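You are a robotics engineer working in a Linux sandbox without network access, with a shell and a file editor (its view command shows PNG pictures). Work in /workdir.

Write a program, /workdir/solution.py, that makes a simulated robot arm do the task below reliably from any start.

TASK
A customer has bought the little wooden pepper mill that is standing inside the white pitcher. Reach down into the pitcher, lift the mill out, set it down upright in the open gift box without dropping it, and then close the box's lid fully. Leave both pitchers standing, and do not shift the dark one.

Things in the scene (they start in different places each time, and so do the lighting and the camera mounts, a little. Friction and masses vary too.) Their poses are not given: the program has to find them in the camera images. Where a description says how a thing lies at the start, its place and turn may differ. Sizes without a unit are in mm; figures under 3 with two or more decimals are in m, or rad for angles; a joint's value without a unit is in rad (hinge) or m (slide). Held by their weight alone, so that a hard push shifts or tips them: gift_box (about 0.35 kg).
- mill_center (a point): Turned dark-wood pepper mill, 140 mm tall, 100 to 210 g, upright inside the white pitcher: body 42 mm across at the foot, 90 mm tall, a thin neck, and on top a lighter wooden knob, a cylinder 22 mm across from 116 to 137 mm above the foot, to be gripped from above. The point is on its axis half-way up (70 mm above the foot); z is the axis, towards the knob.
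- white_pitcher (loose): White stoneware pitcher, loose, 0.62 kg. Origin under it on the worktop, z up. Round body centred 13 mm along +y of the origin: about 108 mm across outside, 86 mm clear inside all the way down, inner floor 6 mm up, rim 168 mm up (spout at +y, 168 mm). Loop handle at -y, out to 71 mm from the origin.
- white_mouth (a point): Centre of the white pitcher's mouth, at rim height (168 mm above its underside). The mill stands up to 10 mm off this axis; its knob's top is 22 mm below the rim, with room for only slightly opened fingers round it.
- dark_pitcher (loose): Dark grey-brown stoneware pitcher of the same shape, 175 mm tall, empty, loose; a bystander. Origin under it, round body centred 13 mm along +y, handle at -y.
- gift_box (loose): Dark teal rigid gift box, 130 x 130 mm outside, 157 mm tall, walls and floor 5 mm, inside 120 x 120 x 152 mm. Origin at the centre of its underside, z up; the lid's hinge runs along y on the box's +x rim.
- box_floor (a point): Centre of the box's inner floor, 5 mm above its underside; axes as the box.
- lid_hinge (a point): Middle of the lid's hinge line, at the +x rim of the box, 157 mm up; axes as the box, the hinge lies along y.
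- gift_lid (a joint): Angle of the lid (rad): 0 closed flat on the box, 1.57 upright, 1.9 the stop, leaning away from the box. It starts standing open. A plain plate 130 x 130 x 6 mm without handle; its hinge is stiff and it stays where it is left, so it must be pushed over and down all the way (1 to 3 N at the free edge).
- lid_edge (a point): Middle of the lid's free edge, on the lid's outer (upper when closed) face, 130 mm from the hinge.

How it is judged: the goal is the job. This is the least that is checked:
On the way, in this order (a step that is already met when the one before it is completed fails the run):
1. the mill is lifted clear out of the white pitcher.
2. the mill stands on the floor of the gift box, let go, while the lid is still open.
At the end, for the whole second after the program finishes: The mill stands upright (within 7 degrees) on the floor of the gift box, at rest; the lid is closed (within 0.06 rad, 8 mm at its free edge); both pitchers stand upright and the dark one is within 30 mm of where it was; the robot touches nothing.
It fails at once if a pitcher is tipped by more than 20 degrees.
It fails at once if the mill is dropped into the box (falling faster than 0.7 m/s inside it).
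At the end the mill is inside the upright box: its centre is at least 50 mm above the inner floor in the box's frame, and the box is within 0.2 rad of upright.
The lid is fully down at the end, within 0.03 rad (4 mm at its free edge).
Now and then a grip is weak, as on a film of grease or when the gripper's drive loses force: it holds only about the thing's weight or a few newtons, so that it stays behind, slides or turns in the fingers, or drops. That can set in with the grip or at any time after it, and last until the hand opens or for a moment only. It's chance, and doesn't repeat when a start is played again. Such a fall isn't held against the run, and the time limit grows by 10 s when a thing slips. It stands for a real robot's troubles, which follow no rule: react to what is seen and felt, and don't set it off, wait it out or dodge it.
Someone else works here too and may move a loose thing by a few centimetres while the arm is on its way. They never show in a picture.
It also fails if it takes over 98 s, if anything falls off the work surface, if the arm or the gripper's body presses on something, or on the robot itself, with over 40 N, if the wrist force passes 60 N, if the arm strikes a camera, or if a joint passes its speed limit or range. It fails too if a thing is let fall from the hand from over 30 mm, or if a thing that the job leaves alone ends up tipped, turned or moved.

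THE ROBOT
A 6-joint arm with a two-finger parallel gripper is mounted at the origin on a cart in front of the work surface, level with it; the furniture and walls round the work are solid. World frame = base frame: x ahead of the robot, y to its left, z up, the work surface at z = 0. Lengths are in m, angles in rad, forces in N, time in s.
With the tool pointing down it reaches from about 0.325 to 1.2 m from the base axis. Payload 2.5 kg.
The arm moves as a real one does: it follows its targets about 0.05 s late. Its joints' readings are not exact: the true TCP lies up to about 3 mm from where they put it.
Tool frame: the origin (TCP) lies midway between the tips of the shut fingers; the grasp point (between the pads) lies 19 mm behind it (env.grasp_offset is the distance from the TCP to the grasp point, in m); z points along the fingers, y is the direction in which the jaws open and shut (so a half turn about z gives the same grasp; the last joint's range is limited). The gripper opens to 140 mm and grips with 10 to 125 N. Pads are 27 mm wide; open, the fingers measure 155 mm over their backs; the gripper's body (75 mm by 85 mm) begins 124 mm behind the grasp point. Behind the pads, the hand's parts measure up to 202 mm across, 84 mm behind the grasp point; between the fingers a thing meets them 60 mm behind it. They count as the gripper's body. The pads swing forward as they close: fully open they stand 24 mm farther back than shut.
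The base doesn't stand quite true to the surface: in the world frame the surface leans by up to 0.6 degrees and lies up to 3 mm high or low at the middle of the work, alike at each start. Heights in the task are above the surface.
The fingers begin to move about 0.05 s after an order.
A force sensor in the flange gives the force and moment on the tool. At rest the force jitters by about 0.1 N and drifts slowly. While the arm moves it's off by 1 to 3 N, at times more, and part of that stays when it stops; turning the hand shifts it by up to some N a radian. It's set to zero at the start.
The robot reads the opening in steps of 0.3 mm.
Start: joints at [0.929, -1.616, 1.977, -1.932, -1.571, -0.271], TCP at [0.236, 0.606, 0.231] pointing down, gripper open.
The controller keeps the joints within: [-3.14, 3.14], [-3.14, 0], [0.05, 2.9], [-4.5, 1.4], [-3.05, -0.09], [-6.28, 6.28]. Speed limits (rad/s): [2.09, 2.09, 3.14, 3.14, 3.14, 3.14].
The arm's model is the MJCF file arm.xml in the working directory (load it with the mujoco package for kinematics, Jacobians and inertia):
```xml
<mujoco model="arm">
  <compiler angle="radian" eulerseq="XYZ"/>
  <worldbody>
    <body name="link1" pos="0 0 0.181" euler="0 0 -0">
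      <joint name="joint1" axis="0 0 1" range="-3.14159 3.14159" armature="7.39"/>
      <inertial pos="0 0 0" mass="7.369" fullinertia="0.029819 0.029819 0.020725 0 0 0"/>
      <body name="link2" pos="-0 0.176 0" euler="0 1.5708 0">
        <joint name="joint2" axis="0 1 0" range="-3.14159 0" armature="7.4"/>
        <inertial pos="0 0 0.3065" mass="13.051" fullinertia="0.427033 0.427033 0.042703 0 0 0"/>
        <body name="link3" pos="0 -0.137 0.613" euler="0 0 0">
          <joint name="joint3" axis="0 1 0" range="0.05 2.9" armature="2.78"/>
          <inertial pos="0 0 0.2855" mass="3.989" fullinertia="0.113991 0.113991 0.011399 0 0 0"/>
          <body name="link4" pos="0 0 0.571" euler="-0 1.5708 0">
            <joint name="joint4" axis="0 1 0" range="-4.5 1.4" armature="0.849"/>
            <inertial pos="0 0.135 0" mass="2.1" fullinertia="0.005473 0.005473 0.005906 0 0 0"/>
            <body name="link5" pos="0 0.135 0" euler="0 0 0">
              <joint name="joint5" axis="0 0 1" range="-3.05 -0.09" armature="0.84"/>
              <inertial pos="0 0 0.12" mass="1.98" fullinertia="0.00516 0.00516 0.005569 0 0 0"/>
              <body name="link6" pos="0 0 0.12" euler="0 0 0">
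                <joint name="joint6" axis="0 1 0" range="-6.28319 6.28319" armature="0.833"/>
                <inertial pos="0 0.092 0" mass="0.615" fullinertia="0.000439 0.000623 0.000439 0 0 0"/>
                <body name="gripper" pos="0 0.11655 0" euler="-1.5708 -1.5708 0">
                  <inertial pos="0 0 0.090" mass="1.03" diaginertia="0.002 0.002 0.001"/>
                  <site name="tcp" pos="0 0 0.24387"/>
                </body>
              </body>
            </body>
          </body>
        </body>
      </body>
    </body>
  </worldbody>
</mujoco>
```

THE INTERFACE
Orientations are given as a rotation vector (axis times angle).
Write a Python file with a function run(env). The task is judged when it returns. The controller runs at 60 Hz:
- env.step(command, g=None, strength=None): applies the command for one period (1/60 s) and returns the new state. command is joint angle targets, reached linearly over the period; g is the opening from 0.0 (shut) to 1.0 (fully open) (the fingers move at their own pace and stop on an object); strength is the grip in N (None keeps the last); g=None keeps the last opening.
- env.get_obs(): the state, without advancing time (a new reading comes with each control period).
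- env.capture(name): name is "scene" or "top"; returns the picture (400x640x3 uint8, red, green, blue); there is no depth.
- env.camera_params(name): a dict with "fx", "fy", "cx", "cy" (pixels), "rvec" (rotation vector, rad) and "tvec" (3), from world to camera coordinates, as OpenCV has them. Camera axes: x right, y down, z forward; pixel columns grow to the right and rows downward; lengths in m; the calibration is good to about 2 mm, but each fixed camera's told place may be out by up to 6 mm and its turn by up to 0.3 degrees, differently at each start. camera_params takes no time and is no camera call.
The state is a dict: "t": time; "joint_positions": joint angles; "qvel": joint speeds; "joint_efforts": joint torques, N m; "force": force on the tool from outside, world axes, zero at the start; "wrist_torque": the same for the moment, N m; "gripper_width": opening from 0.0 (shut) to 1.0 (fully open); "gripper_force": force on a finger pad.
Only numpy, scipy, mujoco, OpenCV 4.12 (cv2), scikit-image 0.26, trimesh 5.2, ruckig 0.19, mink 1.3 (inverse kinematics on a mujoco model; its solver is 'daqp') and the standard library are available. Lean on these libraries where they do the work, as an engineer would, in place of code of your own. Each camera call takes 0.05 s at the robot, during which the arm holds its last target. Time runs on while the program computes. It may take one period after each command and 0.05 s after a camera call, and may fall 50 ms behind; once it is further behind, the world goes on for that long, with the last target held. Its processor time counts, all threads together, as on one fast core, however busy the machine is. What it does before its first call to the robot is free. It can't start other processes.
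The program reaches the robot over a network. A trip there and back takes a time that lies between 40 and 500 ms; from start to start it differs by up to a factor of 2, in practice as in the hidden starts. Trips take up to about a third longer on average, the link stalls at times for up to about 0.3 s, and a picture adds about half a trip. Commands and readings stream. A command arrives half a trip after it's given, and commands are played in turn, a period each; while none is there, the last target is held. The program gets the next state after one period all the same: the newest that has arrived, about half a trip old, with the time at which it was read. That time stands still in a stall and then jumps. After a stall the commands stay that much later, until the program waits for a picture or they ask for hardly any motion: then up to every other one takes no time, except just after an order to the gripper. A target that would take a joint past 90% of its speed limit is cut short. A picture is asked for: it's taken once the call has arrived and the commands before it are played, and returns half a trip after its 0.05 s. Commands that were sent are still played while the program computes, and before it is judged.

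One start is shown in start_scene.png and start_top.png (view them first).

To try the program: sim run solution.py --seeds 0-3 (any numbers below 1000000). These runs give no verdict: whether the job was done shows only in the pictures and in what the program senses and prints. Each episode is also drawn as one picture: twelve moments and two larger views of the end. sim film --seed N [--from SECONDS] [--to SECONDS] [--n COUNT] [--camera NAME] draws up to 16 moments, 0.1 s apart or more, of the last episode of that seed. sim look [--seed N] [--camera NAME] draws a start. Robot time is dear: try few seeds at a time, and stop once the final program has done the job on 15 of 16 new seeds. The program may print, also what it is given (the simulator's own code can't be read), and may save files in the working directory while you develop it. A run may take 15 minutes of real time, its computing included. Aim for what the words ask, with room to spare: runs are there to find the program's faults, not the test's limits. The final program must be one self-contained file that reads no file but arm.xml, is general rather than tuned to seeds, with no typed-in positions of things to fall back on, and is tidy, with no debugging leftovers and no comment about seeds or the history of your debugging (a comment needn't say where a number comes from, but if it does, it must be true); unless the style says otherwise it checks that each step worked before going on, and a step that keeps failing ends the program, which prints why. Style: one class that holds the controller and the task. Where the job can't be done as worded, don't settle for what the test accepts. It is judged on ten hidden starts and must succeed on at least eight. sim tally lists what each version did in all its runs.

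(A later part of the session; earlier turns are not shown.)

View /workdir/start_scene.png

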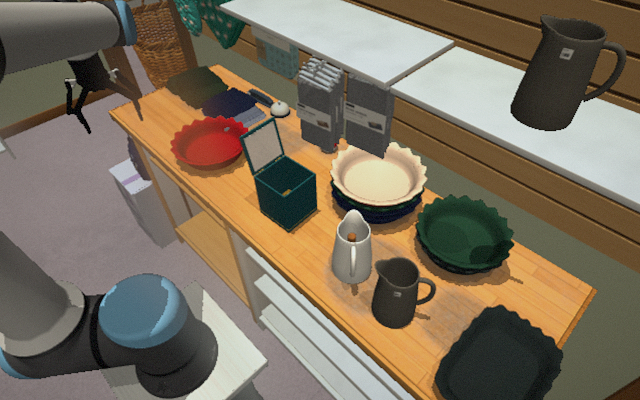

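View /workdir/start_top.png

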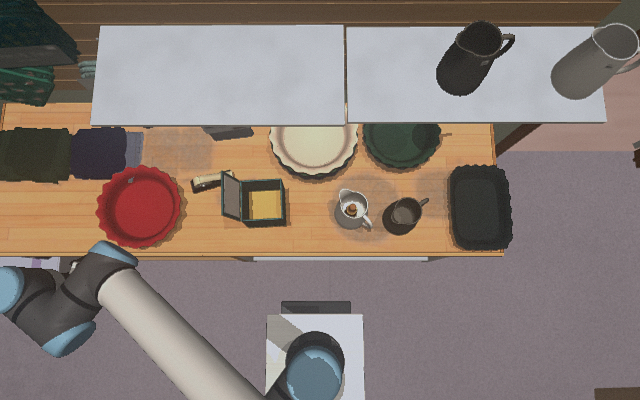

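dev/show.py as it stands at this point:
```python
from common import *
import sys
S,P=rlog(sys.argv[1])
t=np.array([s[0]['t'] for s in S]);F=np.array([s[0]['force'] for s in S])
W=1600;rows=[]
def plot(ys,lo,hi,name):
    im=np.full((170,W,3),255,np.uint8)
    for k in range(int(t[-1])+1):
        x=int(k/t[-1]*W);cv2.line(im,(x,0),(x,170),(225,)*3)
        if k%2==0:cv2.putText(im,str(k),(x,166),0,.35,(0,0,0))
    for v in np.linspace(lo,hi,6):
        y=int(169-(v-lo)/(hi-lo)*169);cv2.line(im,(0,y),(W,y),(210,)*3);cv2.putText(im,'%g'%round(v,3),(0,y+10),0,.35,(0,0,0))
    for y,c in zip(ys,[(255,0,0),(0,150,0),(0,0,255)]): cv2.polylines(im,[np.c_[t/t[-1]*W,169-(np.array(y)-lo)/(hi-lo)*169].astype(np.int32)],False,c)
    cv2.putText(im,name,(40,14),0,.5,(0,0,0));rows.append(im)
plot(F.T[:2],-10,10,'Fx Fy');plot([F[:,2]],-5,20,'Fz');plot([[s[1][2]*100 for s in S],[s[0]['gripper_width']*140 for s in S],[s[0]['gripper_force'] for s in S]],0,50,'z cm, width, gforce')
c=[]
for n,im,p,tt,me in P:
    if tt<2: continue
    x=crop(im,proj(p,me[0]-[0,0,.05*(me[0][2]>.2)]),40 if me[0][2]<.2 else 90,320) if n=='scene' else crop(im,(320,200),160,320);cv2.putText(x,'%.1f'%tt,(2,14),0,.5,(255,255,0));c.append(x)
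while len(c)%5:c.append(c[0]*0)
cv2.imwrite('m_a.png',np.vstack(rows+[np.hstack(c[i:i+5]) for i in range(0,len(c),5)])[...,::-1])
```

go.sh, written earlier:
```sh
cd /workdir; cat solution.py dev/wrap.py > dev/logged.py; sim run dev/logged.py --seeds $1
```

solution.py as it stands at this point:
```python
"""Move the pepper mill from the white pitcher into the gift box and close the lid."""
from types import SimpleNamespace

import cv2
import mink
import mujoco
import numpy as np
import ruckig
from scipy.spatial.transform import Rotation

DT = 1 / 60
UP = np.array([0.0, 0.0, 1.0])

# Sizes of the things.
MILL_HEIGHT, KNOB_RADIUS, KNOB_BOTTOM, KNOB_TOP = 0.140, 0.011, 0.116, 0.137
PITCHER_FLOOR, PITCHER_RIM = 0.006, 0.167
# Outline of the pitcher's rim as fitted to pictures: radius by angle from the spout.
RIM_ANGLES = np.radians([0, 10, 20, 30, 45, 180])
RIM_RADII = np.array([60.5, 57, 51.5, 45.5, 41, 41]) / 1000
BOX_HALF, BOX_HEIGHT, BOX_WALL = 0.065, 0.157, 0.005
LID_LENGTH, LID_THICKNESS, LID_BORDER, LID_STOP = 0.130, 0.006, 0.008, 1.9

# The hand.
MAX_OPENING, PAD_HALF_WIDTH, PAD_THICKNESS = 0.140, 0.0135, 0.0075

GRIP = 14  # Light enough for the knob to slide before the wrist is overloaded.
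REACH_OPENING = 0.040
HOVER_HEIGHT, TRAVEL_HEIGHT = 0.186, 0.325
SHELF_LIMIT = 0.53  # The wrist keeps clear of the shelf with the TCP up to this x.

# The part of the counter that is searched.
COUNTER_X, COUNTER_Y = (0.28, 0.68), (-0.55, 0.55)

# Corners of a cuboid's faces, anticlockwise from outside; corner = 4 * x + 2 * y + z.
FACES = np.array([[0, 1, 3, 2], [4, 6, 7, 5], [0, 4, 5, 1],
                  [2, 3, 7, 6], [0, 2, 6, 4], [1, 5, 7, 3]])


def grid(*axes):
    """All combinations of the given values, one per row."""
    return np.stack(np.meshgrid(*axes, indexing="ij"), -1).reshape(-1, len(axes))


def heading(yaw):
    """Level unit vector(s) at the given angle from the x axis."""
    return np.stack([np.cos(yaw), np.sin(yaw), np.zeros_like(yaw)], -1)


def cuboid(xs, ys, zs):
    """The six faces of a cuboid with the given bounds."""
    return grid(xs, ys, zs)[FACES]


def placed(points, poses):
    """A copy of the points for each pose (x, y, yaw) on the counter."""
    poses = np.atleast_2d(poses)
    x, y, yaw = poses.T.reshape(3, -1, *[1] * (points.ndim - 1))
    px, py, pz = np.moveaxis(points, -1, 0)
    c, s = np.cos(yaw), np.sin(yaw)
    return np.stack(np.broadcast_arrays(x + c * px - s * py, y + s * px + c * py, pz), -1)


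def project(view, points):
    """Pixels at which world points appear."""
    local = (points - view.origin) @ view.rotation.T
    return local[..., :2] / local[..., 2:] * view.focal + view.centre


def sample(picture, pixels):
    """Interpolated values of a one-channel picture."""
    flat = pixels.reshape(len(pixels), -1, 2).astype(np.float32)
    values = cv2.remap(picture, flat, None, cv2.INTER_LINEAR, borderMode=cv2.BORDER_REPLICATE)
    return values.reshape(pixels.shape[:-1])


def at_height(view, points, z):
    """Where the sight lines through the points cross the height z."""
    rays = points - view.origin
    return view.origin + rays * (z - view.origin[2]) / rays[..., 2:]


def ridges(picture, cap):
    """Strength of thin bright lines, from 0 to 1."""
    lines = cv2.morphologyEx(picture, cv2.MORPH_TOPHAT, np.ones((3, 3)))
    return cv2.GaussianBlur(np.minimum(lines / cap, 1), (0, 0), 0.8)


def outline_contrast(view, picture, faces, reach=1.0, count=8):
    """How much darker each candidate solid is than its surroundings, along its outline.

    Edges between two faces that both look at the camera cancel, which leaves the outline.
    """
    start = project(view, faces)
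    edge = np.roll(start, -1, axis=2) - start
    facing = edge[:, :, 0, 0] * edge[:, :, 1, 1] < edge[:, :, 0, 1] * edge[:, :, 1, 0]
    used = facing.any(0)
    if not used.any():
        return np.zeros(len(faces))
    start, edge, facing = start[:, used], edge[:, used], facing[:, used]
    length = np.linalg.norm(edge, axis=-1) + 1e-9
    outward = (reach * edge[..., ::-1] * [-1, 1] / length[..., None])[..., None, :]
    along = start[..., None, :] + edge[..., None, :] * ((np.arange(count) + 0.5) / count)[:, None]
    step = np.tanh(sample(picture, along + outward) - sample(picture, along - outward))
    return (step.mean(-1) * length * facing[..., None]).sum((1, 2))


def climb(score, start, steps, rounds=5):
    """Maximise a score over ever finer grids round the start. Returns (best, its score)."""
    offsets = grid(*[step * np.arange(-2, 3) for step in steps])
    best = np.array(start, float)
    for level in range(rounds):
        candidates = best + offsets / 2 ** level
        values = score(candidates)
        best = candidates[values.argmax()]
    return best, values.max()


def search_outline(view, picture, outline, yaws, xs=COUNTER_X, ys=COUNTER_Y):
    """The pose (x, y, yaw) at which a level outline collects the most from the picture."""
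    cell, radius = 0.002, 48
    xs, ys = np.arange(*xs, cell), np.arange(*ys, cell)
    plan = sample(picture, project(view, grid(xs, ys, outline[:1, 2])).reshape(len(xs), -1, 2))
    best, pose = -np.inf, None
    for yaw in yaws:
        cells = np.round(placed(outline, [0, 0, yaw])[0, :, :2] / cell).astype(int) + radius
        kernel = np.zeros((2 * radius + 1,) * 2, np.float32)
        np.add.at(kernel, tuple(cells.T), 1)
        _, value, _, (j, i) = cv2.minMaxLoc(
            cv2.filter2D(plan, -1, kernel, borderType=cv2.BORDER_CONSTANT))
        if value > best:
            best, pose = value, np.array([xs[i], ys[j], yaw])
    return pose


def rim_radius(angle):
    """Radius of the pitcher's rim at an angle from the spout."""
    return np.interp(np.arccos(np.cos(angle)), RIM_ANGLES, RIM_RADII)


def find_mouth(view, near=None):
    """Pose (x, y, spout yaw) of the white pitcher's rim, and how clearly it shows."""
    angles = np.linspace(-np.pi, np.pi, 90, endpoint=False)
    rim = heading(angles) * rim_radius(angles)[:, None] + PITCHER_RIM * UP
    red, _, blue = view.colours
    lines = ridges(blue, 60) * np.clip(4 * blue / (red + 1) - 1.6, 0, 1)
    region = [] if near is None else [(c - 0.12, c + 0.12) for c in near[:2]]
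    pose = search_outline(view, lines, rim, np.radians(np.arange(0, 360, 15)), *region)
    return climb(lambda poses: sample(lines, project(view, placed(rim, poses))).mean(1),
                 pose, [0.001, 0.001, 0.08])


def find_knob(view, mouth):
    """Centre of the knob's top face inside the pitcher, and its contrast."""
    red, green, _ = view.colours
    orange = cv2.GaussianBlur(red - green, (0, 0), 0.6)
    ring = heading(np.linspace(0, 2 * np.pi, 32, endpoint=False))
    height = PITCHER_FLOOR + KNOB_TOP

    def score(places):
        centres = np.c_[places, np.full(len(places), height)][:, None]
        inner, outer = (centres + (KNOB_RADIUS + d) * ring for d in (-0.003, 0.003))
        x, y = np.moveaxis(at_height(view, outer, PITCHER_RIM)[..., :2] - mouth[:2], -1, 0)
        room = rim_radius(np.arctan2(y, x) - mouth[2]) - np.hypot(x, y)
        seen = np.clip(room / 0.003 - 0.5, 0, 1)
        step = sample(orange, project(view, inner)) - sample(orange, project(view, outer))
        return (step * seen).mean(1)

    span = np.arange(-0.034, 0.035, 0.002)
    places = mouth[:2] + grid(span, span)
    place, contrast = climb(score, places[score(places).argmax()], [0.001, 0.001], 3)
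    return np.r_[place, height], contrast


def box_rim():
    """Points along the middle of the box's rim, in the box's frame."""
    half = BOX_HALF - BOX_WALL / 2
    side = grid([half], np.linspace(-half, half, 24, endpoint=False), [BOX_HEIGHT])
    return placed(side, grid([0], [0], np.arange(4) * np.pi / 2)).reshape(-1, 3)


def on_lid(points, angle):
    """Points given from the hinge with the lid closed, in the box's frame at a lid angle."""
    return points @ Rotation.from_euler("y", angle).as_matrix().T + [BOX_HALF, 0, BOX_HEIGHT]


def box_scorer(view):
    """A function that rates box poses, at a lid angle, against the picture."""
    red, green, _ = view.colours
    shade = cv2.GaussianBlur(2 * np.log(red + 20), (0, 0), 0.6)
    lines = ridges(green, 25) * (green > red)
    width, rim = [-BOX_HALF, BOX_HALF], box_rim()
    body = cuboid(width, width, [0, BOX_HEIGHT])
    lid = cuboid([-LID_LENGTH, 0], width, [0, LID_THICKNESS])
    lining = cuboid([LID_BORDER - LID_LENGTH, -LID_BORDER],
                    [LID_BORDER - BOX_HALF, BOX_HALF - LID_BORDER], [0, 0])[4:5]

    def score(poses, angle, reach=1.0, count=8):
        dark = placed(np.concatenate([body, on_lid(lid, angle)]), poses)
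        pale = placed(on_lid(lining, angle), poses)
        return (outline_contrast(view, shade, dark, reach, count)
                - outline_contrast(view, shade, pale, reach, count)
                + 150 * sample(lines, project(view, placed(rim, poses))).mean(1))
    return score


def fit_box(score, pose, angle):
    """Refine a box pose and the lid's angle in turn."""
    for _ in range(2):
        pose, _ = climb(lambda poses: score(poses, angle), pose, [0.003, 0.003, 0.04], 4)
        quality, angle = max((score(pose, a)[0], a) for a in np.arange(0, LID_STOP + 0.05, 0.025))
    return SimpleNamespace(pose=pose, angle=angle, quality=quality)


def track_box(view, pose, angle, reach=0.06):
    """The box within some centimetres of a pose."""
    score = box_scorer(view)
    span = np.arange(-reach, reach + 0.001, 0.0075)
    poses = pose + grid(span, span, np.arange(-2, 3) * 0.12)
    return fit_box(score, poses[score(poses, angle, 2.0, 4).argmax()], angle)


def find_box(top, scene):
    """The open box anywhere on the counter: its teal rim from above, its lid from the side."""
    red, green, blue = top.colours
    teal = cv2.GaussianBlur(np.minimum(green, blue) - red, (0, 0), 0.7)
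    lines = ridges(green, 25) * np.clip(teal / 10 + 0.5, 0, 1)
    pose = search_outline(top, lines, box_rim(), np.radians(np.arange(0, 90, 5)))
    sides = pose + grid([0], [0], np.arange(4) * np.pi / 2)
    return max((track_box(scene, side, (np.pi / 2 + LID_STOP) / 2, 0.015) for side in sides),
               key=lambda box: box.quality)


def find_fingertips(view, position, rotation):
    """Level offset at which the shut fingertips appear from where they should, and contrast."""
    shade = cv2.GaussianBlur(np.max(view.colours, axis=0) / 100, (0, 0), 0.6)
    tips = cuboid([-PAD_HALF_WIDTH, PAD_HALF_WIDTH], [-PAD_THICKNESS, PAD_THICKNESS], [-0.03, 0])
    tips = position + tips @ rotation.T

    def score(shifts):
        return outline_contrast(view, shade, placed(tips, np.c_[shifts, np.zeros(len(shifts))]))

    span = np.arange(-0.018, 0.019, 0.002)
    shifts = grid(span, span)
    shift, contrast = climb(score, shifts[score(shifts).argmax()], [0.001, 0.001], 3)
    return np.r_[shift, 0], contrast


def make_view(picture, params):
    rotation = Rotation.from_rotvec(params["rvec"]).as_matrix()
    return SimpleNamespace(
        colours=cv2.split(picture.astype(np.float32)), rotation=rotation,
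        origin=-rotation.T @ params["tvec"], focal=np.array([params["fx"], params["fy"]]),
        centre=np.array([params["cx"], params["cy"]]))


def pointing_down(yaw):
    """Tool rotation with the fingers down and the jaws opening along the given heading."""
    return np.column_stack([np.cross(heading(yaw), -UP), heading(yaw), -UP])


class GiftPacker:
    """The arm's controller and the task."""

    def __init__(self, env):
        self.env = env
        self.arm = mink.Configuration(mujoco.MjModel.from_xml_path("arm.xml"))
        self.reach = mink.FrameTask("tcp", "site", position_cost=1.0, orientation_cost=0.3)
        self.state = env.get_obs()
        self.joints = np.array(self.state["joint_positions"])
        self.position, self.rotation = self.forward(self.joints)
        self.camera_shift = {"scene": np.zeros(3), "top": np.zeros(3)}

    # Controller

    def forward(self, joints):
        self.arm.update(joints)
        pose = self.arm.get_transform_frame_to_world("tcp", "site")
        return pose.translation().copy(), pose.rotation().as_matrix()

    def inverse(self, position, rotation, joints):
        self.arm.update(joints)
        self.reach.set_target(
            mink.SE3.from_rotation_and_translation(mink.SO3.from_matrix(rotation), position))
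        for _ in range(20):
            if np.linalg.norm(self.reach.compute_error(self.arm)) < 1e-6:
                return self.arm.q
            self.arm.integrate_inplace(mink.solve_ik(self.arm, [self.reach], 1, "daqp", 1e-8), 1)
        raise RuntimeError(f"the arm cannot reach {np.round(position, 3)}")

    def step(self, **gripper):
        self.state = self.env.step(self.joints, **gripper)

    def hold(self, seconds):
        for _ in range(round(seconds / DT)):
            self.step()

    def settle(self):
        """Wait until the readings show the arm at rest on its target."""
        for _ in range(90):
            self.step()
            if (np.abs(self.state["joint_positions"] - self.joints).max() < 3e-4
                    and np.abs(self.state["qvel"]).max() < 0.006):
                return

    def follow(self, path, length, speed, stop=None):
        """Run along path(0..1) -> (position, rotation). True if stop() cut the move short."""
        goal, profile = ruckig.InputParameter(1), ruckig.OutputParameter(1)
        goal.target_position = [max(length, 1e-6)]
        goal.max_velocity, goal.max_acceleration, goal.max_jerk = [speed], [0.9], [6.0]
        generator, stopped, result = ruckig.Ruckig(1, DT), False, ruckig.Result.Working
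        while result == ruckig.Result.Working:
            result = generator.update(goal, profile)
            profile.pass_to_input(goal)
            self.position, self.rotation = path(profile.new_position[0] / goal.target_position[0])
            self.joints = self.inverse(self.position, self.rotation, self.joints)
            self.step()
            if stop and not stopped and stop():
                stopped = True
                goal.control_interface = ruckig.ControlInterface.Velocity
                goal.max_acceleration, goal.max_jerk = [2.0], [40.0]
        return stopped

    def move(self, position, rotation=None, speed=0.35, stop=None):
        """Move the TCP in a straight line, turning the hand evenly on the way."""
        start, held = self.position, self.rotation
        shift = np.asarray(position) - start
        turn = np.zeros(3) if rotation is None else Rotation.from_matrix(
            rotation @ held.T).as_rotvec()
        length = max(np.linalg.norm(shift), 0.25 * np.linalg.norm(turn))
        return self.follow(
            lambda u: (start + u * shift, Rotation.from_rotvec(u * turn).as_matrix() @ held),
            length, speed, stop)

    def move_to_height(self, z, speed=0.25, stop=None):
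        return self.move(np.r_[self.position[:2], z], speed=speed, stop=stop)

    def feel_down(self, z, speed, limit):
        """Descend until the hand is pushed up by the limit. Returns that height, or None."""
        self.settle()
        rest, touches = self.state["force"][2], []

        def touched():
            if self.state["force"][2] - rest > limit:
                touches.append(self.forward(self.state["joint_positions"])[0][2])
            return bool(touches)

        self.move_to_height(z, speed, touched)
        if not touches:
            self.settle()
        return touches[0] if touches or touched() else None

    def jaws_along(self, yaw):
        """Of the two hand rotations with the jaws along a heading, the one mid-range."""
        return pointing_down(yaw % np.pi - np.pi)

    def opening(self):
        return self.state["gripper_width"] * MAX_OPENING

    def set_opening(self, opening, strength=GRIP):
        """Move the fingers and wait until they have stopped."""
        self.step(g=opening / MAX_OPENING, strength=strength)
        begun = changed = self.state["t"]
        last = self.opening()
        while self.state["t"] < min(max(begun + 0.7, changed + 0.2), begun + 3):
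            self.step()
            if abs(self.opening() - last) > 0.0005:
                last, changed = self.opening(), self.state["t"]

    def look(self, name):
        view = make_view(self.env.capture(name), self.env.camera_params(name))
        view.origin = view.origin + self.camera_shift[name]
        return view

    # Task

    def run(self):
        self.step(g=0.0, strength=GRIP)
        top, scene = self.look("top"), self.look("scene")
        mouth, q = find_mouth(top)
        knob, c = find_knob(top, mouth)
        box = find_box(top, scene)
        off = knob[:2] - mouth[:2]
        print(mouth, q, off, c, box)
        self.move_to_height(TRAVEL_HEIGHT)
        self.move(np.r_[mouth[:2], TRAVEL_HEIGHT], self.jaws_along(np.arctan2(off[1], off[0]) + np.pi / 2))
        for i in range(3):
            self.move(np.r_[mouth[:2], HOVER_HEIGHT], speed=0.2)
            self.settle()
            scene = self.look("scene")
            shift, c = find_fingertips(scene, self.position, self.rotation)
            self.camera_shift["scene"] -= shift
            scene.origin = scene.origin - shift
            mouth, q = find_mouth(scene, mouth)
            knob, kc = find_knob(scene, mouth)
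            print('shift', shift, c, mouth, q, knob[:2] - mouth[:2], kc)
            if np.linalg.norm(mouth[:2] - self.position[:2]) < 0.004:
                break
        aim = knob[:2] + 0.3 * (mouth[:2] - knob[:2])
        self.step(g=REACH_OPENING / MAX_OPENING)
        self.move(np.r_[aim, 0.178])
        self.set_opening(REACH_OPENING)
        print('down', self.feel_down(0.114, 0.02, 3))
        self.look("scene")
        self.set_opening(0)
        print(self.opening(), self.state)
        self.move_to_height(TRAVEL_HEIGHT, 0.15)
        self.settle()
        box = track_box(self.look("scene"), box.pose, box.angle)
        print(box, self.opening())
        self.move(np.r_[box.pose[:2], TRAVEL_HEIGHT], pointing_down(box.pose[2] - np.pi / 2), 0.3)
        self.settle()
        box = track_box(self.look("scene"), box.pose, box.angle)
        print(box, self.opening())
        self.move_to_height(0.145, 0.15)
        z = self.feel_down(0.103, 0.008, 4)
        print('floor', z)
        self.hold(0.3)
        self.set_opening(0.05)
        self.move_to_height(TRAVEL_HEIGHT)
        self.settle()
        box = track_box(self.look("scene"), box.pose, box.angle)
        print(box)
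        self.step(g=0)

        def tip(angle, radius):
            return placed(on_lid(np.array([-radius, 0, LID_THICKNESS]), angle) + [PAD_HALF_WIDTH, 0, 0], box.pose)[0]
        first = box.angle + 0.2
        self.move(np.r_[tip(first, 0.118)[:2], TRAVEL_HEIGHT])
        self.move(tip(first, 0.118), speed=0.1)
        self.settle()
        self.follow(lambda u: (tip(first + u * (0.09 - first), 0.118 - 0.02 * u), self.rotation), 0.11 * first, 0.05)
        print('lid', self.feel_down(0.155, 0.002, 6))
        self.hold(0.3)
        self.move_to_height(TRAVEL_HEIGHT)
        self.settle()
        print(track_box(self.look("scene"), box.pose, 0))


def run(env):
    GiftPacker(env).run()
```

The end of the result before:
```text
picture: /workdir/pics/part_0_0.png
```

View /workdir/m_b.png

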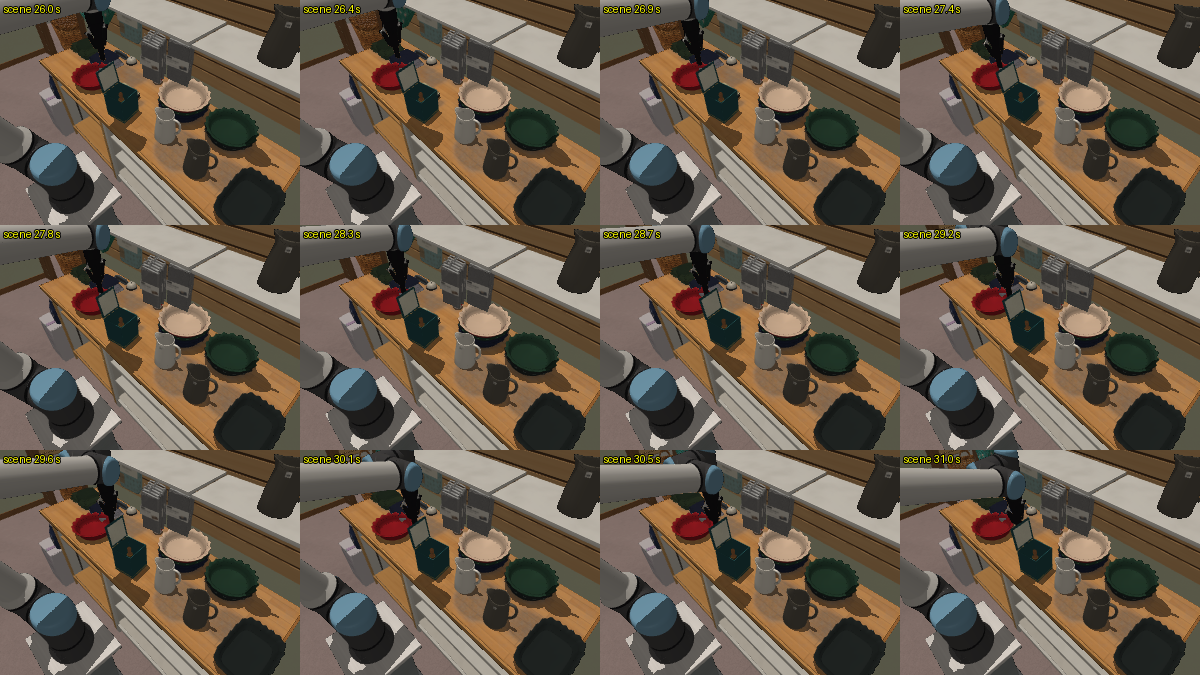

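```bash
cd /workdir; python - <<'E'
s=open('solution.py').read()
a=s.index("def find_knob");b=s.index("def box_rim")
s=s[:a]+'''def find_knob(view, around, floor, reach, mouth=None):
    """Centre of the top face of an upright mill's knob, and its contrast.

    If a pitcher's mouth is given, only what can be seen through it counts.
    """
    red, green, _ = view.colours
    orange = cv2.GaussianBlur(red - green, (0, 0), 0.6)
    ring = heading(np.linspace(0, 2 * np.pi, 32, endpoint=False))
    height = floor + KNOB_TOP

    def score(places):
        centres = np.c_[places, np.full(len(places), height)][:, None]
        inner, outer = (centres + (KNOB_RADIUS + d) * ring for d in (-0.003, 0.003))
        step = sample(orange, project(view, inner)) - sample(orange, project(view, outer))
        if mouth is not None:
            x, y = np.moveaxis(at_height(view, outer, PITCHER_RIM)[..., :2] - mouth[:2], -1, 0)
            room = rim_radius(np.arctan2(y, x) - mouth[2]) - np.hypot(x, y)
            step = step * np.clip(room / 0.003 - 0.5, 0, 1)
        return step.mean(1)

    span = np.arange(-reach, reach + 0.001, 0.002)
    places = around[:2] + grid(span, span)
    place, contrast = climb(score, places[score(places).argmax()], [0.001, 0.001], 3)
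    return np.r_[place, height], contrast


def knob_in_pitcher(view, mouth):
    return find_knob(view, mouth, PITCHER_FLOOR, 0.034, mouth)


'''+s[b:]
s=s.replace("SHELF_LIMIT = 0.53  # The wrist keeps clear of the shelf with the TCP up to this x.","WRIST_LENGTH = 0.36  # From the TCP to the wrist's centre.\nSHELF_LIMIT = 0.54  # The wrist keeps clear of the shelf with its centre up to this x.")
a=s.index("    # Task");b=s.index("def run(env)")
s=s[:a]+'''    def report(self, message):
        print(f"{self.state['t']:5.1f} s  {message}")

    def travel(self, place, rotation, speed=0.35, stop=None):
        """Move over a place at a height that clears everything on the counter."""
        if self.position[2] < TRAVEL_HEIGHT - 0.001:
            self.move_to_height(TRAVEL_HEIGHT)
        lean = np.arcsin(max(place[0] - SHELF_LIMIT, 0) / WRIST_LENGTH)
        rotation = Rotation.from_euler("y", -lean).as_matrix() @ rotation
        return self.move(np.r_[place[:2], TRAVEL_HEIGHT], rotation, speed, stop)

    # Task

    def survey(self):
        """Find the white pitcher and the box, with the arm out of the cameras' way."""
        if np.linalg.norm(self.position[:2] - self.lookout[:2]) > 0.01:
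            self.travel(self.lookout, self.rotation, 0.5)
        self.step(g=0.0, strength=GRIP)
        self.top, self.scene = self.look("top"), self.look("scene")
        self.mouth, clarity = find_mouth(self.top)
        self.box = find_box(self.top, self.scene)
        self.report(f"DBG survey {self.mouth} {clarity:.2f} {self.box}")
        if clarity < 0.25:
            raise RuntimeError("the white pitcher is not to be seen")
        if self.box.quality < 200:
            raise RuntimeError("the gift box is not to be seen")

    def update_box(self):
        """Look at the box again, since it may have been moved."""
        self.settle()
        self.scene = self.look("scene")
        self.box = track_box(self.scene, self.box.pose, self.box.angle)
        self.report(f"DBG box {self.box}")
        if self.box.quality < 120:
            raise RuntimeError("lost sight of the gift box")

    def holds_knob(self):
        return abs(self.opening() - 2 * KNOB_RADIUS) < 0.005

    def grip_in_pitcher(self):
        """Grip the knob inside the pitcher. False if it has moved or was missed."""
        knob, contrast = knob_in_pitcher(self.top, self.mouth)
        if contrast < 12:
            raise RuntimeError("the mill is not in the pitcher")
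        offset = knob[:2] - self.mouth[:2]
        mouth, clarity = find_mouth(self.scene, self.mouth)
        before, contrast0 = knob_in_pitcher(self.scene, mouth)

        # The jaws open across the knob's offset from the axis, where there is most room.
        middle = (self.mouth + mouth)[:2] / 2
        self.travel(middle, self.jaws_along(np.arctan2(offset[1], offset[0]) + np.pi / 2))
        self.move_to_height(HOVER_HEIGHT)
        self.settle()
        scene = self.look("scene")
        now, c2 = knob_in_pitcher(scene, mouth)
        shift, c3 = find_fingertips(scene, self.position, self.rotation)
        self.report(f"DBG knob {offset} {before[:2]-mouth[:2]} {now-before} c {contrast:.0f} {contrast0:.0f} {c2:.0f} rim {clarity:.2f} shift {shift} {c3:.1f}")
        if np.linalg.norm(now - before) > 0.004 or c2 < 0.4 * contrast0:
            self.report("the pitcher has been moved")
            return False
        self.camera_shift["scene"] -= shift
        aim = mouth[:2] - shift[:2] + 0.7 * offset
        self.step(g=REACH_OPENING / MAX_OPENING)
        self.move(np.r_[aim, PITCHER_RIM + 0.007])
        depth = PITCHER_FLOOR + self.grip_height
        for z, speed in ((PITCHER_FLOOR + KNOB_TOP - 0.005, 0.008), (depth, 0.02)):
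            if self.feel_down(z, speed, 3) is not None:
                self.report("the fingers met something on the way down")
                return False
        self.set_opening(0)
        self.report(f"DBG grip {self.opening():.4f} {self.state['gripper_force']:.1f}")
        return self.holds_knob()

    def carry_to_box(self):
        """Lift the mill out and stand it in the box. False if it slips from the fingers."""
        def lost():
            return not self.holds_knob()

        if self.move_to_height(TRAVEL_HEIGHT, 0.15, lost):
            return False
        self.update_box()
        for _ in range(3):
            spot = self.box.pose[:2]
            if self.travel(spot, pointing_down(self.box.pose[2] - np.pi / 2), 0.3, lost):
                return False
            self.update_box()
            if np.linalg.norm(self.box.pose[:2] - spot) < 0.005:
                break
        if self.move_to_height(BOX_WALL + MILL_HEIGHT + 0.003, 0.15, lost):
            return False
        z = self.feel_down(BOX_WALL + self.grip_height - 0.012, 0.008, 3)
        self.report(f"DBG floor {z}")
        if z is None or lost():
            return False
        self.move_to_height(z)
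        self.set_opening(0.05)
        self.move_to_height(TRAVEL_HEIGHT)
        self.update_box()
        knob, contrast = find_knob(self.scene, spot, BOX_WALL, 0.04)
        self.report(f"DBG placed {knob[:2]-spot} {contrast:.0f}")
        return True

    def lid_grip(self, angle, radius, lean):
        """Tool pose over the lid's free edge, leaning sideways in the lid's plane."""
        position = placed(on_lid(np.array([-radius, 0, LID_THICKNESS / 2]), angle), self.box.pose)
        turn = Rotation.from_euler("ZYX", [self.box.pose[2], angle - np.pi / 2, lean])
        return position[0], turn.as_matrix() @ pointing_down(np.pi)

    def swing_lid(self):
        """Pinch the lid and turn it about its hinge: a plain push would tip the box."""
        first, last, radius, clear = self.box.angle, 0.75, 0.09, LID_LENGTH + 0.025

        def wrist_x(lean):
            poses = [self.lid_grip(angle, clear, lean) for angle in (first, last)]
            return max(p[0] - WRIST_LENGTH * r[0, 2] for p, r in poses)

        lean = min(np.linspace(-0.4, 0.4, 17),
                   key=lambda a: (max(wrist_x(a), SHELF_LIMIT - 0.02), abs(a)))
        self.step(g=0.05 / MAX_OPENING)
        self.move(*self.lid_grip(first, clear, lean))
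        self.move(*self.lid_grip(first, radius, lean), speed=0.08)
        self.set_opening(0)
        self.report(f"DBG pinch {self.opening():.4f} {lean}")
        self.look("scene")
        self.follow(lambda u: self.lid_grip(first + u * (last - first), radius, lean),
                    radius * (first - last), 0.03)
        self.settle()
        self.look("scene")
        self.set_opening(0.03)
        self.move(*self.lid_grip(last, clear, lean), speed=0.12)
        self.step(g=0.0)
        self.move(np.r_[self.box.pose[:2], TRAVEL_HEIGHT], pointing_down(self.box.pose[2] - np.pi))

    def press_lid(self):
        spot = placed(np.array([BOX_HALF - 0.075, 0, 0.265]), self.box.pose)[0]
        self.move(spot)
        shut = BOX_HEIGHT + LID_THICKNESS
        z = self.feel_down(shut + 0.007, 0.04, 12)
        z2 = self.feel_down(shut - 0.008, 0.002, 8)
        self.report(f"DBG lid {z} {z2}")
        self.move_to_height(TRAVEL_HEIGHT)

    def run(self):
        for _ in range(4):
            self.survey()
            if self.grip_in_pitcher() and self.carry_to_box():
                break
            self.report(f"DBG LOST {self.position}")
            self.set_opening(REACH_OPENING)
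        else:
            raise RuntimeError("no")
        self.swing_lid()
        self.update_box()
        self.press_lid()
        self.update_box()


'''+s[b:]
s=s.replace('''        self.camera_shift = {''','''        self.lookout = self.position
        self.grip_height = (KNOB_BOTTOM + KNOB_TOP) / 2 - env.grasp_offset
        self.camera_shift = {''')
open('solution.py','w').write(s)
E
sh dev/go.sh 0 | tee o.txt; python dev/show.py $(grep LOG o.txt | awk '{print $2}')
```

View /workdir/m_a.png

```text
seed 0: ran (48.31 s, 1.21 s of it while the program computed)
  peaks (forces smoothed over 0.04 s; joint_speed as a share of its limit): {'wrist_N': 18.72, 'joint_speed': 0.53}
  printed:
    LOG 99193
      0.0 s  DBG survey [ 0.5209 -0.0661  1.7576] 0.47 namespace(pose=array([0.4698, 0.2344, 1.7353]), angle=np.float64(1.725), quality=np.float64(391.54694020072407))
      5.9 s  DBG knob [0.0052 0.006 ] [0.0052 0.0063] [-0.0002  0.0003  0.    ] c 27 35 28 rim 0.50 shift [0.0012 0.0022 0.    ] 14.9
     13.8 s  DBG grip 0.0209 15.3
     15.7 s  DBG box namespace(pose=array([0.4686, 0.2321, 1.7353]), angle=np.float64(1.725), quality=np.float64(394.1497121406894))
     17.7 s  DBG box namespace(pose=array([0.4686, 0.2321, 1.7103]), angle=np.float64(1.725), quality=np.float64(316.32023227998945))
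     24.2 s  DBG floor 0.11448746841706528
     26.6 s  DBG box namespace(pose=array([0.4686, 0.2325, 1.7353]), angle=np.float64(1.725), quality=np.float64(358.0036120394142))
     26.6 s  DBG placed [0.0023 0.0065] 39
     30.4 s  DBG pinch 0.0057 0.0
     38.6 s  DBG box namespace(pose=array([0.4664, 0.2351, 1.7253]), angle=np.float64(0.75), quality=np.float64(242.2067799042133))
     45.3 s  DBG lid None 0.1654953228204733
     46.6 s  DBG box namespace(pose=array([0.4716, 0.2396, 1.9353]), angle=np.float64(1.075), quality=np.float64(169.01851386480357))
seed 0 drawn, picture: /workdir/pics/film_15_0.png
1 run
```

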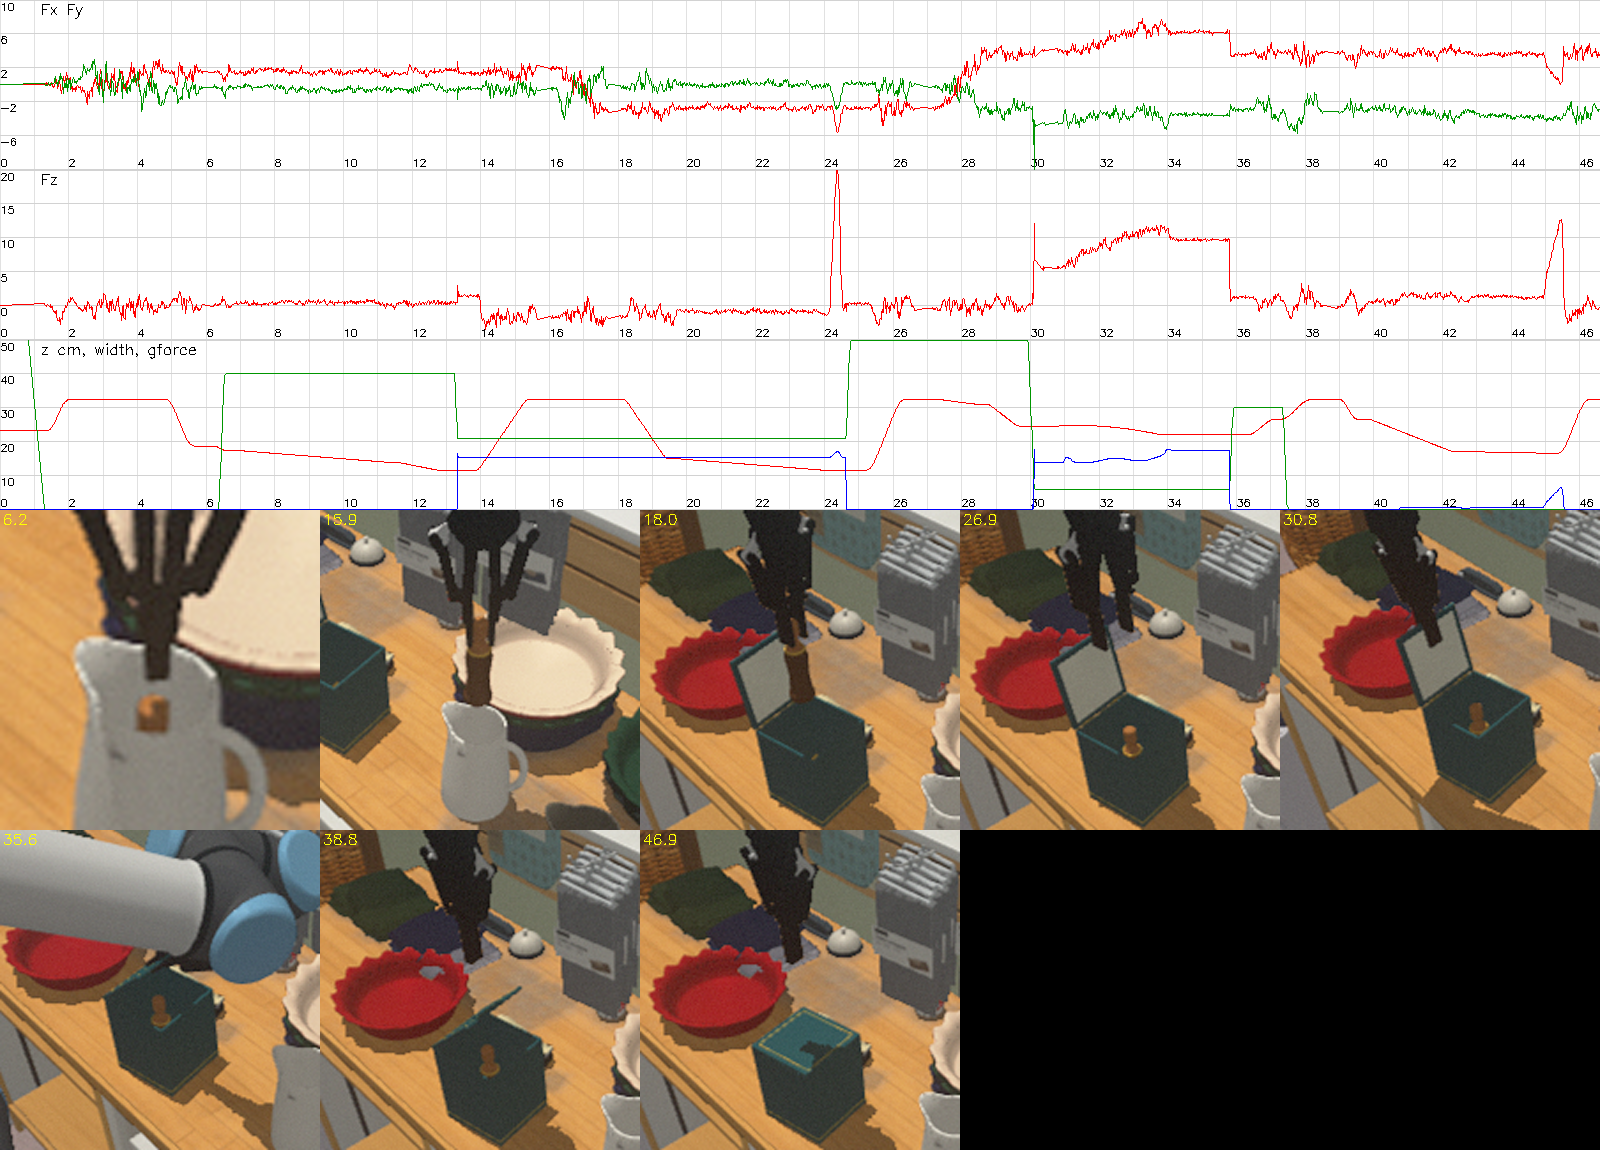

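```bash
cd /workdir; python - <<'E'
s=open('solution.py').read()
s=s.replace('''    def look(self''','''    def close_gently(self, size):
        """Shut the fingers on a thing of the given size, meeting it slowly."""
        for opening in np.arange(self.opening(), size - 0.003, -0.04 * DT):
            self.step(g=max(opening, 0) / MAX_OPENING)
        self.set_opening(0)

    def look(self''')
s=s.replace('''        self.set_opening(0)
        self.report(f"DBG grip''','''        self.close_gently(2 * KNOB_RADIUS)
        self.report(f"DBG grip''').replace('''        self.set_opening(0)
        self.report(f"DBG pinch {self.opening():.4f} {lean}")
        self.look("scene")''','''        self.close_gently(LID_THICKNESS)
        self.report(f"DBG pinch {self.opening():.4f} {lean}")''').replace('''        self.settle()
        self.look("scene")
        self.set_opening(0.03)''','''        self.set_opening(0.03)''').replace('''        self.press_lid()
''','''        self.press_lid()
        self.box.angle = 0
''')
open('solution.py','w').write(s)
E
sed -i 's/sim run dev\/logged.py --seeds $1/sim run dev\/logged.py --seeds $1 | sed -E "s\/np.float64|namespace|array\/\/g; s\/([0-9]\\.[0-9]{4})[0-9]+\/\\1\/g"/' dev/go.sh; time sh dev/go.sh 1-8 | tee o.txt
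```

```text
seed 1: ran (51.87 s, 0.98 s of it while the program computed)
  peaks (forces smoothed over 0.04 s; joint_speed as a share of its limit): {'wrist_N': 25.93, 'joint_speed': 0.59}
  printed:
    LOG 77895
      0.0 s  DBG survey [ 0.4355 -0.1983  5.216 ] 0.48 (pose=([0.5256, 0.1616, 1.3813]), angle=(1.7000), quality=(441.1169))
      6.3 s  DBG knob [-0.008  0.006] [-0.0075  0.0058] [-0.0008 -0.0005  0.    ] c 24 42 31 rim 0.52 shift [0.0035 0.0017 0.    ] 27.8
     15.2 s  DBG grip 0.0209 13.6
     17.2 s  DBG box (pose=([0.5223, 0.1598, 1.3863]), angle=(1.7000), quality=(284.1704))
     20.2 s  DBG box (pose=([0.5215, 0.159 , 1.3813]), angle=(1.7000), quality=(384.6280))
     27.2 s  DBG floor 0.1137
     29.8 s  DBG box (pose=([0.5223, 0.1598, 1.3813]), angle=(1.7000), quality=(414.7181))
     29.8 s  DBG placed [-0.0018 -0.002 ] 54
     35.0 s  DBG pinch 0.0057 -0.0999
     41.0 s  DBG box (pose=([0.517 , 0.1598, 1.3313]), angle=(0.0750), quality=(245.4119))
     48.5 s  DBG lid None 0.1647
     49.9 s  DBG box (pose=([0.5226, 0.1575, 1.3863]), angle=(0.0), quality=(220.5742))
seed 2: ran (48.57 s, 1.0 s of it while the program computed)
  peaks (forces smoothed over 0.04 s; joint_speed as a share of its limit): {'wrist_N': 21.48, 'joint_speed': 0.53}; upsets: ['gift_box was moved 19 mm at 20.2 s']
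  printed:
    LOG 89903
      0.0 s  DBG survey [ 0.4923 -0.119   1.1172] 0.53 (pose=([0.4816, 0.2575, 1.8126]), angle=(1.725), quality=(434.7669))
      5.8 s  DBG knob [0.0028 0.    ] [0.0023 0.0005] [0. 0. 0.] c 26 39 41 rim 0.57 shift [-0.0015  0.0077  0.    ] 21.5
     14.2 s  DBG grip 0.0209 13.7
     16.1 s  DBG box (pose=([0.4831, 0.2496, 1.8126]), angle=(1.725), quality=(433.2893))
     18.6 s  DBG box (pose=([0.4831, 0.2496, 1.7876]), angle=(1.725), quality=(356.9618))
     25.1 s  DBG floor 0.1146
     27.6 s  DBG box (pose=([0.5   , 0.2406, 1.8176]), angle=(1.725), quality=(425.9345))
     27.6 s  DBG placed [-0.0002  0.0018] 41
     32.6 s  DBG pinch 0.0057 -0.2
     38.6 s  DBG box (pose=([0.5008, 0.2429, 1.8376]), angle=(0.7250), quality=(278.4454))
     45.5 s  DBG lid None 0.1652
     46.8 s  DBG box (pose=([0.5   , 0.2395, 1.8676]), angle=(0.2), quality=(220.5563))
seed 3: stopped at 40.03 s: the program stopped with an error, or used up its computing time (40.03 s, 2.2 s of it while the program computed)
  peaks (forces smoothed over 0.04 s; joint_speed as a share of its limit): {'wrist_N': 1.57, 'joint_speed': 0.71}
  printed:
    Traceback (most recent call last):
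      File "/workdir/dev/logged.py", line 563, in run
        def run(env): _run(_Env(env))
                      ~~~~^^^^^^^^^^^
      File "/workdir/dev/logged.py", line 547, in run
        GiftPacker(env).run()
        ~~~~~~~~~~~~~~~~~~~^^
      File "/workdir/dev/logged.py", line 538, in run
        raise RuntimeError("no")
    RuntimeError: no
    LOG 74321
      0.0 s  DBG survey [ 0.4448 -0.3444  3.4234] 0.47 (pose=([0.5131, 0.2465, 1.4735]), angle=(1.725), quality=(463.7668))
      6.7 s  DBG knob [ 0.0025 -0.005 ] [ 0.0018 -0.005 ] [-0.0005 -0.0005  0.    ] c 25 37 14 rim 0.57 shift [0.003  0.0027 0.    ] 24.9
      6.7 s  the pitcher has been moved
      6.7 s  DBG LOST [ 0.4444 -0.3415  0.186 ]
     11.4 s  DBG survey [ 0.4447 -0.3444  3.4284] 0.47 (pose=([0.5131, 0.2461, 1.4735]), angle=(1.725), quality=(462.3974))
     17.4 s  DBG knob [ 0.0025 -0.0052] [ 0.0018 -0.005 ] [-0.0005 -0.0005  0.    ] c 25 37 14 rim 0.57 shift [0.0027 0.0027 0.    ] 24.8
     17.4 s  the pitcher has been moved
     17.4 s  DBG LOST [ 0.4444 -0.3415  0.186 ]
     22.1 s  DBG survey [ 0.4447 -0.3444  3.4284] 0.47 (pose=([0.5131, 0.2461, 1.4735]), angle=(1.725), quality=(462.4192))
     28.1 s  DBG knob [ 0.0027 -0.0047] [ 0.0018 -0.005 ] [-0.0005 -0.0003  0.    ] c 25 37 14 rim 0.57 shift [0.0025 0.0027 0.    ] 23.4
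     28.1 s  the pitcher has been moved
     28.1 s  DBG LOST [ 0.4444 -0.3415  0.186 ]
     32.9 s  DBG survey [ 0.4447 -0.3444  3.4284] 0.47 (pose=([0.5131, 0.2461, 1.4735]), angle=(1.725), quality=(461.9031))
     38.8 s  DBG knob [ 0.0025 -0.0052] [ 0.0018 -0.005 ] [-0.0008 -0.0005  0.    ] c 25 37 14 rim 0.57 shift [0.0027 0.0027 0.    ] 24.6
     38.8 s  the pitcher has been moved
     38.8 s  DBG LOST [ 0.4444 -0.3415  0.186 ]
seed 4: ran (51.73 s, 0.92 s of it while the program computed)
  peaks (forces smoothed over 0.04 s; joint_speed as a share of its limit): {'wrist_N': 26.71, 'joint_speed': 0.55}
  printed:
    LOG 09100
      0.0 s  DBG survey [ 0.5262 -0.1697  0.8604] 0.47 (pose=([0.4626, 0.2229, 1.8176]), angle=(1.8), quality=(443.8999))
      6.3 s  DBG knob [-0.0062  0.0043] [-0.0065  0.0043] [-0.0003 -0.0005  0.    ] c 32 43 23 rim 0.59 shift [-0.002   0.0042  0.    ] 20.3
     15.1 s  DBG grip 0.0212 13.7
     17.1 s  DBG box (pose=([0.4645, 0.218 , 1.8076]), angle=(1.8), quality=(448.5845))
     20.4 s  DBG box (pose=([0.4645, 0.218 , 1.8026]), angle=(1.8), quality=(369.7272))
     27.2 s  DBG floor 0.1149
     29.7 s  DBG box (pose=([0.4645, 0.2176, 1.8026]), angle=(1.8), quality=(412.0189))
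     29.7 s  DBG placed [-0.0027 -0.0035] 22
     34.9 s  DBG pinch 0.0057 -0.0499
     41.2 s  DBG box (pose=([0.4653, 0.2188, 1.7976]), angle=(0.75), quality=(269.9667))
     48.4 s  DBG lid None 0.1654
     49.8 s  DBG box (pose=([0.4679, 0.2218, 1.8176]), angle=(0.0), quality=(207.5946))
seed 5: ran (67.18 s, 1.45 s of it while the program computed)
  peaks (forces smoothed over 0.04 s; joint_speed as a share of its limit): {'wrist_N': 17.1, 'joint_speed': 0.7}
  printed:
    LOG 26494
      0.0 s  DBG survey [ 0.4319 -0.2574  6.0114] 0.45 (pose=([0.4364, 0.283 , 1.5135]), angle=(1.7000), quality=(483.1956))
      6.1 s  DBG knob [-0.0035  0.0055] [-0.0037  0.0065] [-0.0003 -0.0005  0.    ] c 30 48 22 rim 0.67 shift [0.004  0.0027 0.    ] 26.8
     14.5 s  DBG grip 0.0216 3.6
     15.2 s  DBG LOST [ 0.4295 -0.257   0.1843]
     19.4 s  DBG survey [ 0.4319 -0.2574  6.0114] 0.45 (pose=([0.4323, 0.2804, 1.5135]), angle=(1.675), quality=(482.8602))
     24.7 s  DBG knob [-0.0043  0.0047] [-0.0048  0.0048] [-0.0005  0.0002  0.    ] c 29 48 21 rim 0.67 shift [-0.0003 -0.0005  0.    ] 25.6
     33.1 s  DBG grip 0.0209 13.6
     35.0 s  DBG box (pose=([0.433 , 0.2815, 1.5135]), angle=(1.675), quality=(381.1718))
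     38.0 s  DBG box (pose=([0.4338, 0.2819, 1.5335]), angle=(1.7000), quality=(414.8369))
     44.4 s  DBG floor 0.1152
     46.8 s  DBG box (pose=([0.4326, 0.2808, 1.5135]), angle=(1.7000), quality=(446.6407))
     46.8 s  DBG placed [-0.002 -0.002] 45
     51.8 s  DBG pinch 0.0057 0.0
     57.7 s  DBG box (pose=([0.4338, 0.2808, 1.5035]), angle=(0.7250), quality=(308.6504))
     64.2 s  DBG lid None 0.1659
     65.5 s  DBG box (pose=([0.4356, 0.2838, 1.5335]), angle=(0.125), quality=(265.2608))
seed 6: ran (50.5 s, 0.93 s of it while the program computed)
  peaks (forces smoothed over 0.04 s; joint_speed as a share of its limit): {'wrist_N': 26.67, 'joint_speed': 0.72}
  printed:
    LOG 99896
      0.0 s  DBG survey [ 0.4672 -0.2075  3.5802] 0.47 (pose=([0.4409, 0.1891, 1.334 ]), angle=(1.675), quality=(484.4001))
      6.2 s  DBG knob [0.0018 0.0043] [0.0005 0.0045] [ 0.     -0.0003  0.    ] c 24 42 25 rim 0.59 shift [0.0062 0.0062 0.    ] 21.5
     15.0 s  DBG grip 0.0209 13.8
     17.0 s  DBG box (pose=([0.4345, 0.1839, 1.344 ]), angle=(1.6500), quality=(469.6275))
     19.7 s  DBG box (pose=([0.4345, 0.1835, 1.334 ]), angle=(1.675), quality=(430.1249))
     26.5 s  DBG floor 0.1146
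     29.0 s  DBG box (pose=([0.4345, 0.1843, 1.339 ]), angle=(1.6500), quality=(448.8375))
     29.0 s  DBG placed [-0.0022  0.0058] 37
     34.1 s  DBG pinch 0.0057 0.0
     40.0 s  DBG box (pose=([0.433, 0.185, 1.354]), angle=(0.05), quality=(287.4395))
     47.2 s  DBG lid None 0.1654
     48.6 s  DBG box (pose=([0.4345, 0.182 , 1.339 ]), angle=(0.1750), quality=(261.7157))
seed 7: stopped at 39.32 s: the program stopped with an error, or used up its computing time (39.32 s, 2.42 s of it while the program computed)
  peaks (forces smoothed over 0.04 s; joint_speed as a share of its limit): {'wrist_N': 7.43, 'joint_speed': 0.69}
  printed:
    Traceback (most recent call last):
      File "/workdir/dev/logged.py", line 563, in run
        def run(env): _run(_Env(env))
                      ~~~~^^^^^^^^^^^
      File "/workdir/dev/logged.py", line 547, in run
        GiftPacker(env).run()
        ~~~~~~~~~~~~~~~~~~~^^
      File "/workdir/dev/logged.py", line 538, in run
        raise RuntimeError("no")
    RuntimeError: no
    LOG 03905
      0.0 s  DBG survey [ 0.4564 -0.3069  3.887 ] 0.50 (pose=([0.4763, 0.1751, 1.8276]), angle=(1.75), quality=(439.6405))
      6.6 s  DBG knob [0.003  0.0013] [0.0015 0.0015] [-0.0005 -0.0007  0.    ] c 27 44 14 rim 0.62 shift [-0.0023  0.0017  0.    ] 15.9
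      6.6 s  the pitcher has been moved
      6.6 s  DBG LOST [ 0.4532 -0.307   0.186 ]
     11.3 s  DBG survey [ 0.4566 -0.307   3.877 ] 0.50 (pose=([0.4763, 0.1751, 1.8276]), angle=(1.75), quality=(438.7801))
     17.2 s  DBG knob [0.0027 0.0015] [0.0015 0.0015] [ 0.0002 -0.0003  0.    ] c 28 44 14 rim 0.61 shift [-0.0028  0.0022  0.    ] 14.9
     17.2 s  the pitcher has been moved
     17.2 s  DBG LOST [ 0.4533 -0.3071  0.186 ]
     21.9 s  DBG survey [ 0.4564 -0.3069  3.887 ] 0.49 (pose=([0.4763, 0.1751, 1.8276]), angle=(1.75), quality=(438.6805))
     27.6 s  DBG knob [0.003  0.0015] [0.0015 0.0015] [-0.0002 -0.0005  0.    ] c 27 45 14 rim 0.62 shift [-0.0025  0.0022  0.    ] 15.0
     27.6 s  the pitcher has been moved
     27.6 s  DBG LOST [ 0.4532 -0.307   0.186 ]
     32.3 s  DBG survey [ 0.4564 -0.307   3.882 ] 0.50 (pose=([0.4763, 0.1751, 1.8276]), angle=(1.75), quality=(438.3361))
     38.1 s  DBG knob [0.003  0.0015] [0.0017 0.0012] [-0.0002 -0.0005  0.    ] c 27 44 14 rim 0.61 shift [-0.0025  0.0022  0.    ] 14.9
     38.1 s  the pitcher has been moved
     38.1 s  DBG LOST [ 0.4531 -0.307   0.186 ]
seed 8: ran (67.07 s, 1.4 s of it while the program computed)
  peaks (forces smoothed over 0.04 s; joint_speed as a share of its limit): {'wrist_N': 24.31, 'joint_speed': 0.65}; upsets: ['gift_box was moved 16 mm at 38.4 s']
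  printed:
    LOG 30611
      0.0 s  DBG survey [ 0.4255 -0.0652  3.4834] 0.51 (pose=([0.4959, 0.2586, 1.4513]), angle=(1.725), quality=(433.2075))
      5.8 s  DBG knob [-0.0022 -0.0042] [-0.002  -0.0042] [-0.0015 -0.001   0.    ] c 35 44 22 rim 0.59 shift [0.0065 0.0017 0.    ] 21.2
     14.5 s  DBG grip 0.0209 13.6
     15.2 s  DBG LOST [ 0.4239 -0.068   0.1918]
     19.0 s  DBG survey [ 0.4255 -0.0652  3.4834] 0.52 (pose=([0.4895, 0.2568, 1.4513]), angle=(1.725), quality=(430.7821))
     23.9 s  DBG knob [-0.001  -0.0045] [-0.0017 -0.0042] [-0.0008 -0.001   0.    ] c 35 43 20 rim 0.60 shift [0.0007 0.0005 0.    ] 21.8
     32.5 s  DBG grip 0.0212 13.6
     34.5 s  DBG box (pose=([0.4888, 0.2564, 1.4463]), angle=(1.725), quality=(388.8584))
     36.7 s  DBG box (pose=([0.4884, 0.2564, 1.4513]), angle=(1.725), quality=(363.5200))
     43.4 s  DBG floor 0.1137
     45.9 s  DBG box (pose=([0.4974, 0.2695, 1.4463]), angle=(1.725), quality=(380.5839))
     45.9 s  DBG placed [-0.0015  0.001 ] 45
     51.0 s  DBG pinch 0.0057 0.0
     57.0 s  DBG box (pose=([0.497 , 0.2673, 1.4463]), angle=(0.75), quality=(279.7792))
     64.0 s  DBG lid None 0.1654
     65.3 s  DBG box (pose=([0.5004, 0.271 , 1.4413]), angle=(0.0), quality=(221.6093))
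seed 1 drawn, picture: /workdir/pics/film_23_1.png
seed 2 drawn, picture: /workdir/pics/film_23_2.png
seed 3 drawn, picture: /workdir/pics/film_23_3.png
seed 4 drawn, picture: /workdir/pics/film_23_4.png
seed 5 drawn, picture: /workdir/pics/film_23_5.png
seed 6 drawn, picture: /workdir/pics/film_23_6.png
seed 7 drawn, picture: /workdir/pics/film_23_7.png
seed 8 drawn, picture: /workdir/pics/film_23_8.png
8 run

real	4m14.535s
user	0m0.052s
sys	0m0.021s
```

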